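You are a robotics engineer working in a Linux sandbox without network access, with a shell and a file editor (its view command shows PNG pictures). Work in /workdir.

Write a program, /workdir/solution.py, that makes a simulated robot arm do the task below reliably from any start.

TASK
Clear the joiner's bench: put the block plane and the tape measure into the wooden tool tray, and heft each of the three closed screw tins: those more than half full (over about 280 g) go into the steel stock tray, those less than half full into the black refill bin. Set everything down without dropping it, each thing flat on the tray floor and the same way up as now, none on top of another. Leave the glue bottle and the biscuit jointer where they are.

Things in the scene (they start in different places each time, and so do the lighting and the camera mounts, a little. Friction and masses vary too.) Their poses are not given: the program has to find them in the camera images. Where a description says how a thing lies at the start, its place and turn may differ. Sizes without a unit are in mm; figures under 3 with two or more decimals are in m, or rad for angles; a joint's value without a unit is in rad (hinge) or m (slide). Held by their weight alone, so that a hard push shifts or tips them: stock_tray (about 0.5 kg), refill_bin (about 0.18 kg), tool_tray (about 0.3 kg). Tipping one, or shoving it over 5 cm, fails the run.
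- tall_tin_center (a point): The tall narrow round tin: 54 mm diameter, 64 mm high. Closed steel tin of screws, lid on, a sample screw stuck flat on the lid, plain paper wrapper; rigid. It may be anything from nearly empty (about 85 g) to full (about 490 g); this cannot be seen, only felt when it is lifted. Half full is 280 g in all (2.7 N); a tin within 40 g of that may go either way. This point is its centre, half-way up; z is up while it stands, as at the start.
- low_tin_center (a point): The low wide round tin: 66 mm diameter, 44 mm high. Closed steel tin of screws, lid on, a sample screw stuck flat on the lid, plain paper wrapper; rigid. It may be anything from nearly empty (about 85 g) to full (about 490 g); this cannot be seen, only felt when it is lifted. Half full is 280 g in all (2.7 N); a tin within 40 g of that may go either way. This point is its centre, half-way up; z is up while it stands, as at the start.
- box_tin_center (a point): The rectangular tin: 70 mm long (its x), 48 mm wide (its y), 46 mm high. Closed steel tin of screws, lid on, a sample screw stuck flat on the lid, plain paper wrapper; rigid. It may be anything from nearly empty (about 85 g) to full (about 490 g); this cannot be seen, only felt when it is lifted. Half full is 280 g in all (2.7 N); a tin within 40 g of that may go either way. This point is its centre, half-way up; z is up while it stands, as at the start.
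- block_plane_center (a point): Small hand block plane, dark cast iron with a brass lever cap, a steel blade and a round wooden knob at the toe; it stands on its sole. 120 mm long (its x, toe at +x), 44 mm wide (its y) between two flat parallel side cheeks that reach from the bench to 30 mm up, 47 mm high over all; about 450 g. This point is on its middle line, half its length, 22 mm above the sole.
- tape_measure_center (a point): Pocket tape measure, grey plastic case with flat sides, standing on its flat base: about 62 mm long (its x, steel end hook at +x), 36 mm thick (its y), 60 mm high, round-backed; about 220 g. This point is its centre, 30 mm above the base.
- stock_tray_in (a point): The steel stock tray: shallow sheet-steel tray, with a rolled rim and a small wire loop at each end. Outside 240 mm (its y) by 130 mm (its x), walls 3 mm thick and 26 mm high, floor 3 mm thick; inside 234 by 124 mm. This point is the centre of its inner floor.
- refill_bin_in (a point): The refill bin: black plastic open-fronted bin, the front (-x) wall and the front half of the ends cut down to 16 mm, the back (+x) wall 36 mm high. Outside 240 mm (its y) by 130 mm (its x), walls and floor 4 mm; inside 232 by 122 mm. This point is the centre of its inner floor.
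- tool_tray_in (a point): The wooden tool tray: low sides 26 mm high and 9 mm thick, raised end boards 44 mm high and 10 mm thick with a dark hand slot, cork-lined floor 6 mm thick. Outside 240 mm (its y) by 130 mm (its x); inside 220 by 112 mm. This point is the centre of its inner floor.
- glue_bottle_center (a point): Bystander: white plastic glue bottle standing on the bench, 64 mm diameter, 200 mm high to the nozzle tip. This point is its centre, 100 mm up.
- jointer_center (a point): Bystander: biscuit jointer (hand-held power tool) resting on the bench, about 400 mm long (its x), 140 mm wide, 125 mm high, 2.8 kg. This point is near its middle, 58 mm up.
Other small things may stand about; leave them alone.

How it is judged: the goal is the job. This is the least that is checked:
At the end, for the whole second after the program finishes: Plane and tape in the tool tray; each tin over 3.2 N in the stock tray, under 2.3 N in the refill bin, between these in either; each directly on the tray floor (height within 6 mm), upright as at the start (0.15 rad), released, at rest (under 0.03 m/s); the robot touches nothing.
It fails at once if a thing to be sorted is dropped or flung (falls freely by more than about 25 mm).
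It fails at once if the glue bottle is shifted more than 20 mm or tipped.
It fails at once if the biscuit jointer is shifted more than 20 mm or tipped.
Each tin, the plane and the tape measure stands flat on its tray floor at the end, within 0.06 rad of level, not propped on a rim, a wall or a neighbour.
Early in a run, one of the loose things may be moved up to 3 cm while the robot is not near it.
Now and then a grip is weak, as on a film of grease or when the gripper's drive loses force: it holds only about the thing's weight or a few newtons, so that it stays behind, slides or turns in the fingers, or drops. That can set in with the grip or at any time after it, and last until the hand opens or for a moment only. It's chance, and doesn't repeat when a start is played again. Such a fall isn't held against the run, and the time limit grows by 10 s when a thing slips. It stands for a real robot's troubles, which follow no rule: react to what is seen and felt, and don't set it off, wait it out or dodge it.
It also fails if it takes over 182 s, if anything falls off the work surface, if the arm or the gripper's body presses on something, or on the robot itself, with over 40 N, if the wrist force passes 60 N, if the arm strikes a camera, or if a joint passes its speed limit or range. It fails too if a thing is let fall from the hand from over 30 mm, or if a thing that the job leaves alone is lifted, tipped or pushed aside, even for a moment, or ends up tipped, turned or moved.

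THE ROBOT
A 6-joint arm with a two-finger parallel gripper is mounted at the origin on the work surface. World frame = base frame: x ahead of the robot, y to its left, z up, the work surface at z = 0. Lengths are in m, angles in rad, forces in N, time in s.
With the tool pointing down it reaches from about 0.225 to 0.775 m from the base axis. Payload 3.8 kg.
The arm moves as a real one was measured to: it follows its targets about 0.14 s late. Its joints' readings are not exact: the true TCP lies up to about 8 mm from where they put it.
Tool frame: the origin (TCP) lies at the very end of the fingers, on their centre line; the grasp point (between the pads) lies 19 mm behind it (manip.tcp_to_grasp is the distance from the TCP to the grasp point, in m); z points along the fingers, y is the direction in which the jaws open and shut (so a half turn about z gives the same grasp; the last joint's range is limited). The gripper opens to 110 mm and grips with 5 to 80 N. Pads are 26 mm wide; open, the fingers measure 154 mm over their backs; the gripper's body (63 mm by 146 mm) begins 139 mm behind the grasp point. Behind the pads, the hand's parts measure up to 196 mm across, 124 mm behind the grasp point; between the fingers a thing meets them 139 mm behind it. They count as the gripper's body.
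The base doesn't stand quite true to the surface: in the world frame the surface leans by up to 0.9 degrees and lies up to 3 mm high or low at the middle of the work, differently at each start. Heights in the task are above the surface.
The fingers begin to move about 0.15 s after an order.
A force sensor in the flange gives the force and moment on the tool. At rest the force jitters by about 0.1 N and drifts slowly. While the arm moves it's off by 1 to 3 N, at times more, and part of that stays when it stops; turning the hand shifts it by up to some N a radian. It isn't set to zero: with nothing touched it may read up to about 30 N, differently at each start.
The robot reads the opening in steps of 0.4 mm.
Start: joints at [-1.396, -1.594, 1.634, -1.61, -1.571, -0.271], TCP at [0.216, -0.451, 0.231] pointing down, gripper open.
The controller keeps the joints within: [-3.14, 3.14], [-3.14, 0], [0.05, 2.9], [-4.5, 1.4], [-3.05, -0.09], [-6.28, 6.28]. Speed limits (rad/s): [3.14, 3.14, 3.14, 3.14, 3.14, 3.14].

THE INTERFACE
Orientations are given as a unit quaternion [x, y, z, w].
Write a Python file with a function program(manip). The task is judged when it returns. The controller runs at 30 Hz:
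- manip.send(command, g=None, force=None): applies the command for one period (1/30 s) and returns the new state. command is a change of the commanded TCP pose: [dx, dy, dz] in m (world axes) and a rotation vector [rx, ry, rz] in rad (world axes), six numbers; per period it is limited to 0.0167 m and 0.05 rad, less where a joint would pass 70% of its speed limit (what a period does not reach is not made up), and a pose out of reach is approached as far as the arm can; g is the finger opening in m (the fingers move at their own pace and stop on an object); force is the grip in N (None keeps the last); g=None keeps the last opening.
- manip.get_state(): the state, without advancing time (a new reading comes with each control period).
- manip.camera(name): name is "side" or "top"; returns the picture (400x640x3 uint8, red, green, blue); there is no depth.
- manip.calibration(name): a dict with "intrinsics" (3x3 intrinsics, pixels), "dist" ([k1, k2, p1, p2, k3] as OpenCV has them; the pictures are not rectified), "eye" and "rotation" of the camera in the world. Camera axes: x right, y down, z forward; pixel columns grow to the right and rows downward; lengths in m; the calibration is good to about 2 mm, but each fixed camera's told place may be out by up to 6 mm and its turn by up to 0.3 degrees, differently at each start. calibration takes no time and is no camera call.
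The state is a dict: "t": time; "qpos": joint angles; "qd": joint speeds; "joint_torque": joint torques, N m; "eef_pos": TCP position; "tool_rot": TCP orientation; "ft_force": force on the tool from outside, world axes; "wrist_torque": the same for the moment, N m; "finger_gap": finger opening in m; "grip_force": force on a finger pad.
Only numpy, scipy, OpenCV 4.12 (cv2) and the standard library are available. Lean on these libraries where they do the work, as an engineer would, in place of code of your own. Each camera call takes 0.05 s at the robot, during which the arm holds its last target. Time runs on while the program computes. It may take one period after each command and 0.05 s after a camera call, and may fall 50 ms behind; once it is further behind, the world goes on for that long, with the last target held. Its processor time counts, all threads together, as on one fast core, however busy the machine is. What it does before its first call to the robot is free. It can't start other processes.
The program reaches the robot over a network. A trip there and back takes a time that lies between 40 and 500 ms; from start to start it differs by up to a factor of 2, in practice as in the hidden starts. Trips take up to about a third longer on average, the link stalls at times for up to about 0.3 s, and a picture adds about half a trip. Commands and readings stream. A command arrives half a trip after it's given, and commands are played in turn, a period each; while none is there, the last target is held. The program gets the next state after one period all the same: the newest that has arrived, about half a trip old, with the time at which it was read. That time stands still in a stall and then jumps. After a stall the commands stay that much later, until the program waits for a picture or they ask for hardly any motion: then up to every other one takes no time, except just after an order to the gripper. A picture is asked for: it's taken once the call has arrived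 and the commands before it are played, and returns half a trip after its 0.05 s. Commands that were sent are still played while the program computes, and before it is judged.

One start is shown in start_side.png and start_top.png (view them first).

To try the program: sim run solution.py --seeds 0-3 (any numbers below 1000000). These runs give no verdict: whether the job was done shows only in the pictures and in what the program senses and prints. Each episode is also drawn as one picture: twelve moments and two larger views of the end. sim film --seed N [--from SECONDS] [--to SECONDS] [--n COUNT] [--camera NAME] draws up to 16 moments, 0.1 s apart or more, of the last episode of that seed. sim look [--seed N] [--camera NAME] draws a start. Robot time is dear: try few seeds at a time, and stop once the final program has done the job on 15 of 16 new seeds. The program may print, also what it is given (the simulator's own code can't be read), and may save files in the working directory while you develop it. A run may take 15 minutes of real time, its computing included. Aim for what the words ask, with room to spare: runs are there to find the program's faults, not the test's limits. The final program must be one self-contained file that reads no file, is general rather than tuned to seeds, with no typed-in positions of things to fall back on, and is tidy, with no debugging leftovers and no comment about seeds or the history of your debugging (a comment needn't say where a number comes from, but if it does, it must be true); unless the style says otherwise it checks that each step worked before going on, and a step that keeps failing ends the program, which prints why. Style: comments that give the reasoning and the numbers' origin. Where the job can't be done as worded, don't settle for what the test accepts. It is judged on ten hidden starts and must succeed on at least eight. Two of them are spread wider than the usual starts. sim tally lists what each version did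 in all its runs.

View /workdir/start_side.png

View /workdir/start_top.png

```bash
cd /workdir; ls -la; sim --help; sim run --help; sim look --help; sim film --help; nproc; python3 -c "import numpy,scipy,cv2;print(numpy.__version__,scipy.__version__,cv2.__version__)"
```

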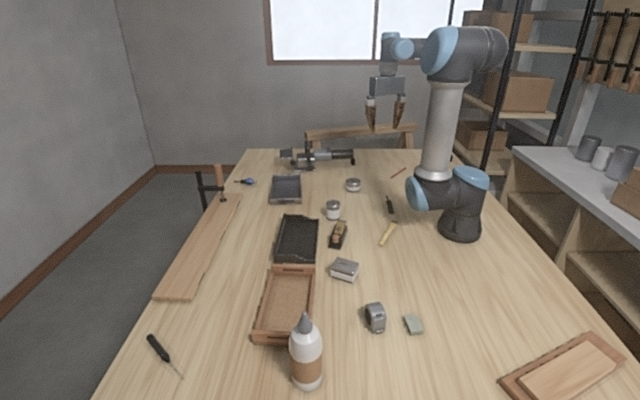

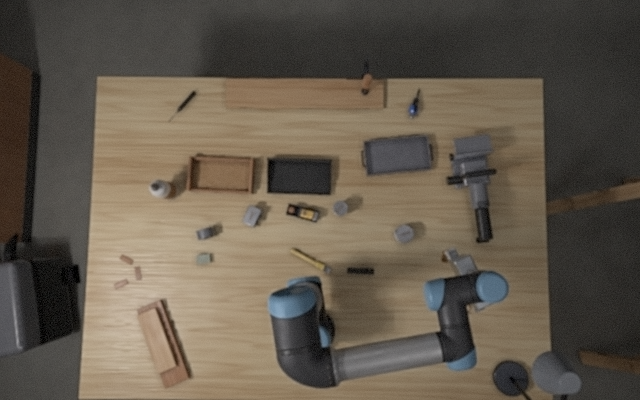

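```text
total 716
drwxr-xr-x  3 agent agent   4096 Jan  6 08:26 .
drwxr-xr-x 23 root  root    4096 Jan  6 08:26 ..
drwxr-xr-x  2 agent agent   4096 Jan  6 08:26 pics
-rw-r--r--  1 agent agent 353227 Jan  1  1970 start_side.png
-rw-r--r--  1 agent agent 360590 Jan  1  1970 start_top.png
usage: sim [-h] {run,look,film,tally} ...

positional arguments:
  {run,look,film,tally}

options:
  -h, --help            show this help message and exit
usage: sim run [-h] [--seeds SEEDS] [--film] program

positional arguments:
  program

options:
  -h, --help     show this help message and exit
  --seeds SEEDS
  --film
usage: sim look [-h] [--seed SEED] [--camera CAMERA]

options:
  -h, --help       show this help message and exit
  --seed SEED
  --camera CAMERA
usage: sim film [-h] [--seed SEED] [--from START] [--to STOP] [--n N]
                [--camera CAMERA]

options:
  -h, --help       show this help message and exit
  --seed SEED
  --from START
  --to STOP
  --n N
  --camera CAMERA
4
2.3.5 1.16.1 4.12.0
```

```bash
cd /workdir; for s in 0 1 2; do sim look --seed $s; done; sim look --seed 3 --camera top; ls -la pics; sim tally; python3 -c "import matplotlib" ; pip list 2>/dev/null | head -40
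```

```text
picture: /workdir/pics/look_1.png
picture: /workdir/pics/look_2.png
picture: /workdir/pics/look_3.png
picture: /workdir/pics/look_4.png
total 1404
drwxr-xr-x 2 agent agent   4096 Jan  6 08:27 .
drwxr-xr-x 3 agent agent   4096 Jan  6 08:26 ..
-rw-r--r-- 1 agent agent 355383 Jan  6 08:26 look_1.png
-rw-r--r-- 1 agent agent 354815 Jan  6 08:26 look_2.png
-rw-r--r-- 1 agent agent 351446 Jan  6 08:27 look_3.png
-rw-r--r-- 1 agent agent 360739 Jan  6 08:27 look_4.png
no runs yet
Traceback (most recent call last):
  File "<string>", line 1, in <module>
    import matplotlib
ModuleNotFoundError: No module named 'matplotlib'
```

```bash
cd /workdir; mkdir -p looks data; for s in $(seq 0 11); do for c in top side; do p=$(sim look --seed $s --camera $c | awk '{print $2}'); mv $p looks/${c}_$s.png; done; done
cat > mont.py <<E
import cv2,numpy as np
ims=[cv2.imread(f'looks/top_{i}.png')[60:400,60:580] for i in range(12)]
cv2.imwrite('m.png',np.vstack([np.hstack(ims[i*3:i*3+3]) for i in range(4)]))
ims=[cv2.imread(f'looks/side_{i}.png')[60:400,60:580] for i in range(12)]
cv2.imwrite('m2.png',np.vstack([np.hstack(ims[i*3:i*3+3]) for i in range(4)]))
E
python3 mont.py
```

View /workdir/m.png

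View /workdir/m2.png

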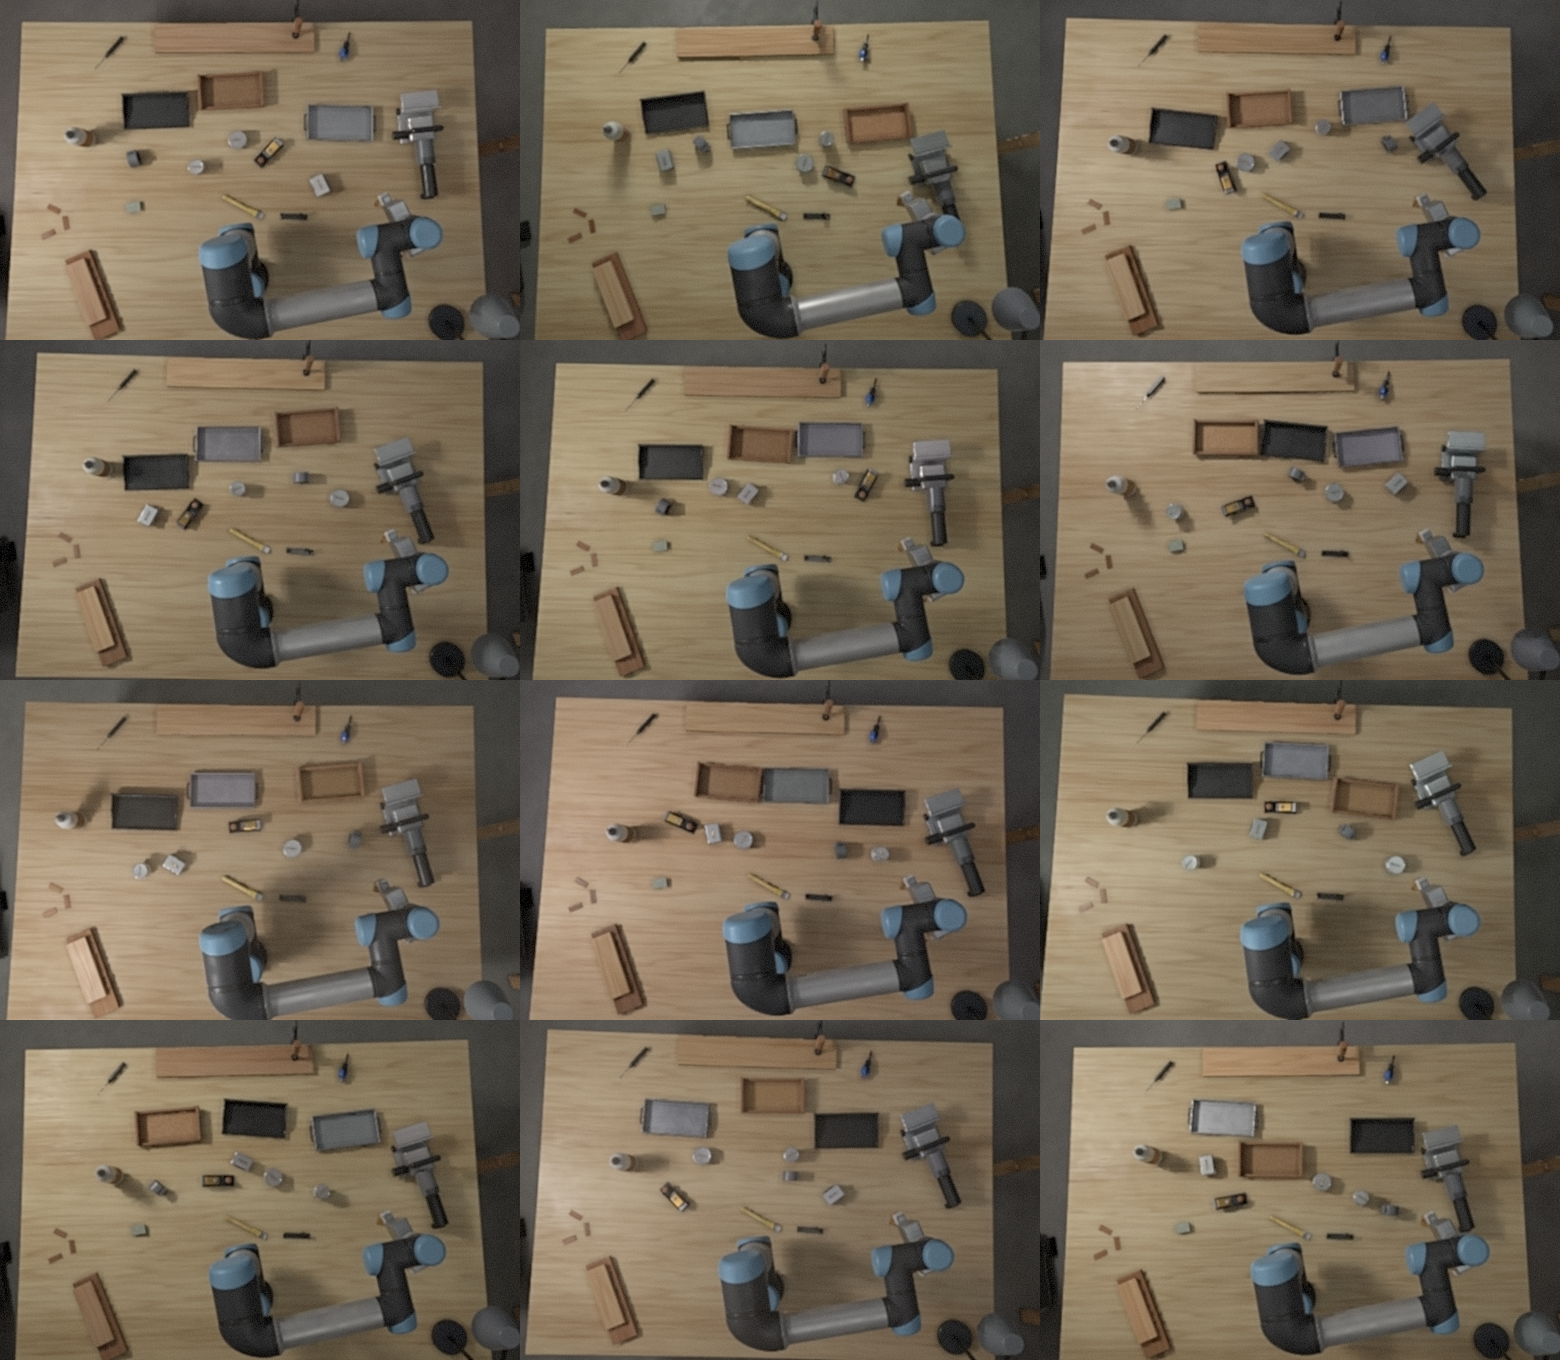

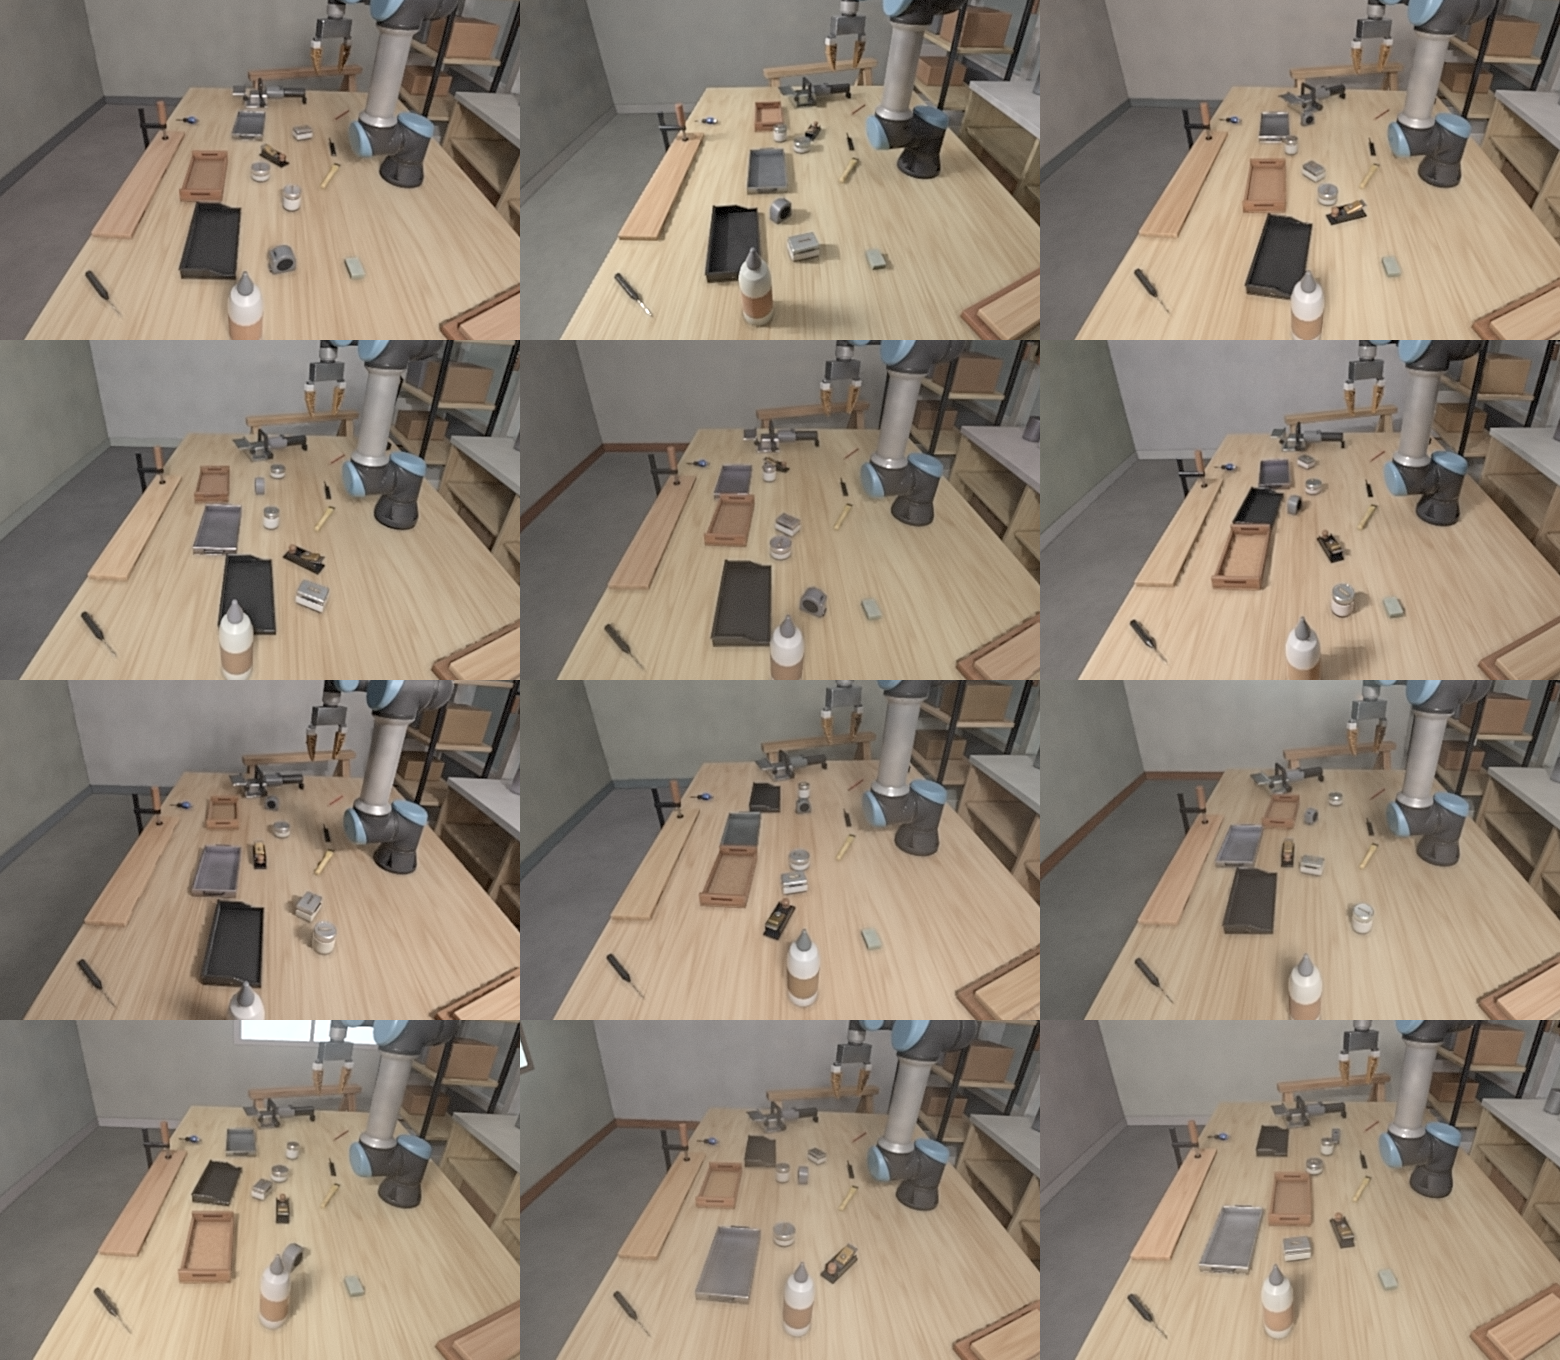

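```bash
cd /workdir; cat > cap.py <<E
import numpy as np, pickle, time, os
def program(manip):
    d={'cal':{c:manip.calibration(c) for c in('top','side')},'st':manip.get_state(),'top':[],'side':[]}
    for i in range(2):
        for c in('top','side'): d[c].append(manip.camera(c))
    n=len([f for f in os.listdir('data') if f.startswith('cap')])
    k=int(abs(d['cal']['top']['eye'][0])*1e7)
    pickle.dump(d,open(f'data/cap_{k}.pkl','wb'))
    print(k,manip.send([0]*6)['t'])
    if n<1: print(d['cal'],d['st'],[a for a in dir(manip) if a[0]!='_'],manip.tcp_to_grasp)
E
time sim run cap.py --seeds 0-3; ls data pics
```

```text
seed 0: ran (1.85 s)
  peaks (forces smoothed over 0.04 s; joint_speed as a share of its limit): {'wrist_N': 0.03, 'joint_speed': 0.0}
  printed:
    3418494 0.5083
seed 1: ran (2.05 s)
  peaks (forces smoothed over 0.04 s; joint_speed as a share of its limit): {'wrist_N': 0.03, 'joint_speed': 0.0}
  printed:
    3464388 0.6667
seed 2: ran (1.94 s)
  peaks (forces smoothed over 0.04 s; joint_speed as a share of its limit): {'wrist_N': 0.03, 'joint_speed': 0.0}
  printed:
    3305020 0.5917
seed 3: ran (1.96 s)
  peaks (forces smoothed over 0.04 s; joint_speed as a share of its limit): {'wrist_N': 0.03, 'joint_speed': 0.0}
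  printed:
    3212504 0.5833
    {'top': {'intrinsics': array([[482.23052782,   0.        , 322.70610034],
           [  0.        , 482.23052782, 195.80707298],
           [  0.        ,   0.        ,   1.        ]]), 'dist': array([0.05100589, 0.        , 0.        , 0.        , 0.        ]), 'eye': array([ 0.32125044, -0.04882329,  1.81623332]), 'rotation': array([ 0.71438826, -0.69808876,  0.03079877, -0.03705319])}, 'side': {'intrinsics': array([[321.50810923,   0.        , 317.15029159],
           [  0.        , 321.50810923, 201.00664735],
           [  0.        ,   0.        ,   1.        ]]), 'dist': array([-0.06413533,  0.        ,  0.        ,  0.        ,  0.        ]), 'eye': array([0.44597013, 0.96741527, 0.64533312]), 'rotation': array([-0.01641615,  0.85636923, -0.51591603,  0.01388892])}} {'t': 0.0, 'qpos': array([-1.396296, -1.594296,  1.6338  , -1.610304, -1.570776, -0.271296]), 'qd': array([-0.00078667,  0.00103489,  0.00067106,  0.00079076, -0.00042249,
           -0.00096188]), 'joint_torque': array([-3.85738614e-01, -2.36282107e+01, -2.45420917e+01, -2.79499624e+00,
           -2.04117717e-02, -4.32835373e-03]), 'eef_pos': array([ 0.21560425, -0.45112771,  0.23110148]), 'tool_rot': array([5.33302673e-01, 8.45924499e-01, 5.47052972e-06, 8.76019755e-06]), 'ft_force': array([2.7854874 , 0.14838754, 0.5718395 ]), 'wrist_torque': array([-0.00424116, -0.03264619, -0.0147532 ]), 'grip_force': 0.0, 'finger_gap': 0.11041000000000001} ['PlanningError', 'calibration', 'camera', 'get_state', 'send', 'tcp_to_grasp'] 0.0189
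seed 0 drawn, picture: /workdir/pics/film_4_0.png
seed 1 drawn, picture: /workdir/pics/film_4_1.png
seed 2 drawn, picture: /workdir/pics/film_4_2.png
seed 3 drawn, picture: /workdir/pics/film_4_3.png
4 run
data:
cap_3212504.pkl
cap_3305020.pkl
cap_3418494.pkl
cap_3464388.pkl

pics:
film_4_0.png
film_4_1.png
film_4_2.png
film_4_3.png
look_1.png
look_2.png
look_3.png
look_4.png

real	0m4.449s
user	0m0.025s
sys	0m0.000s
```

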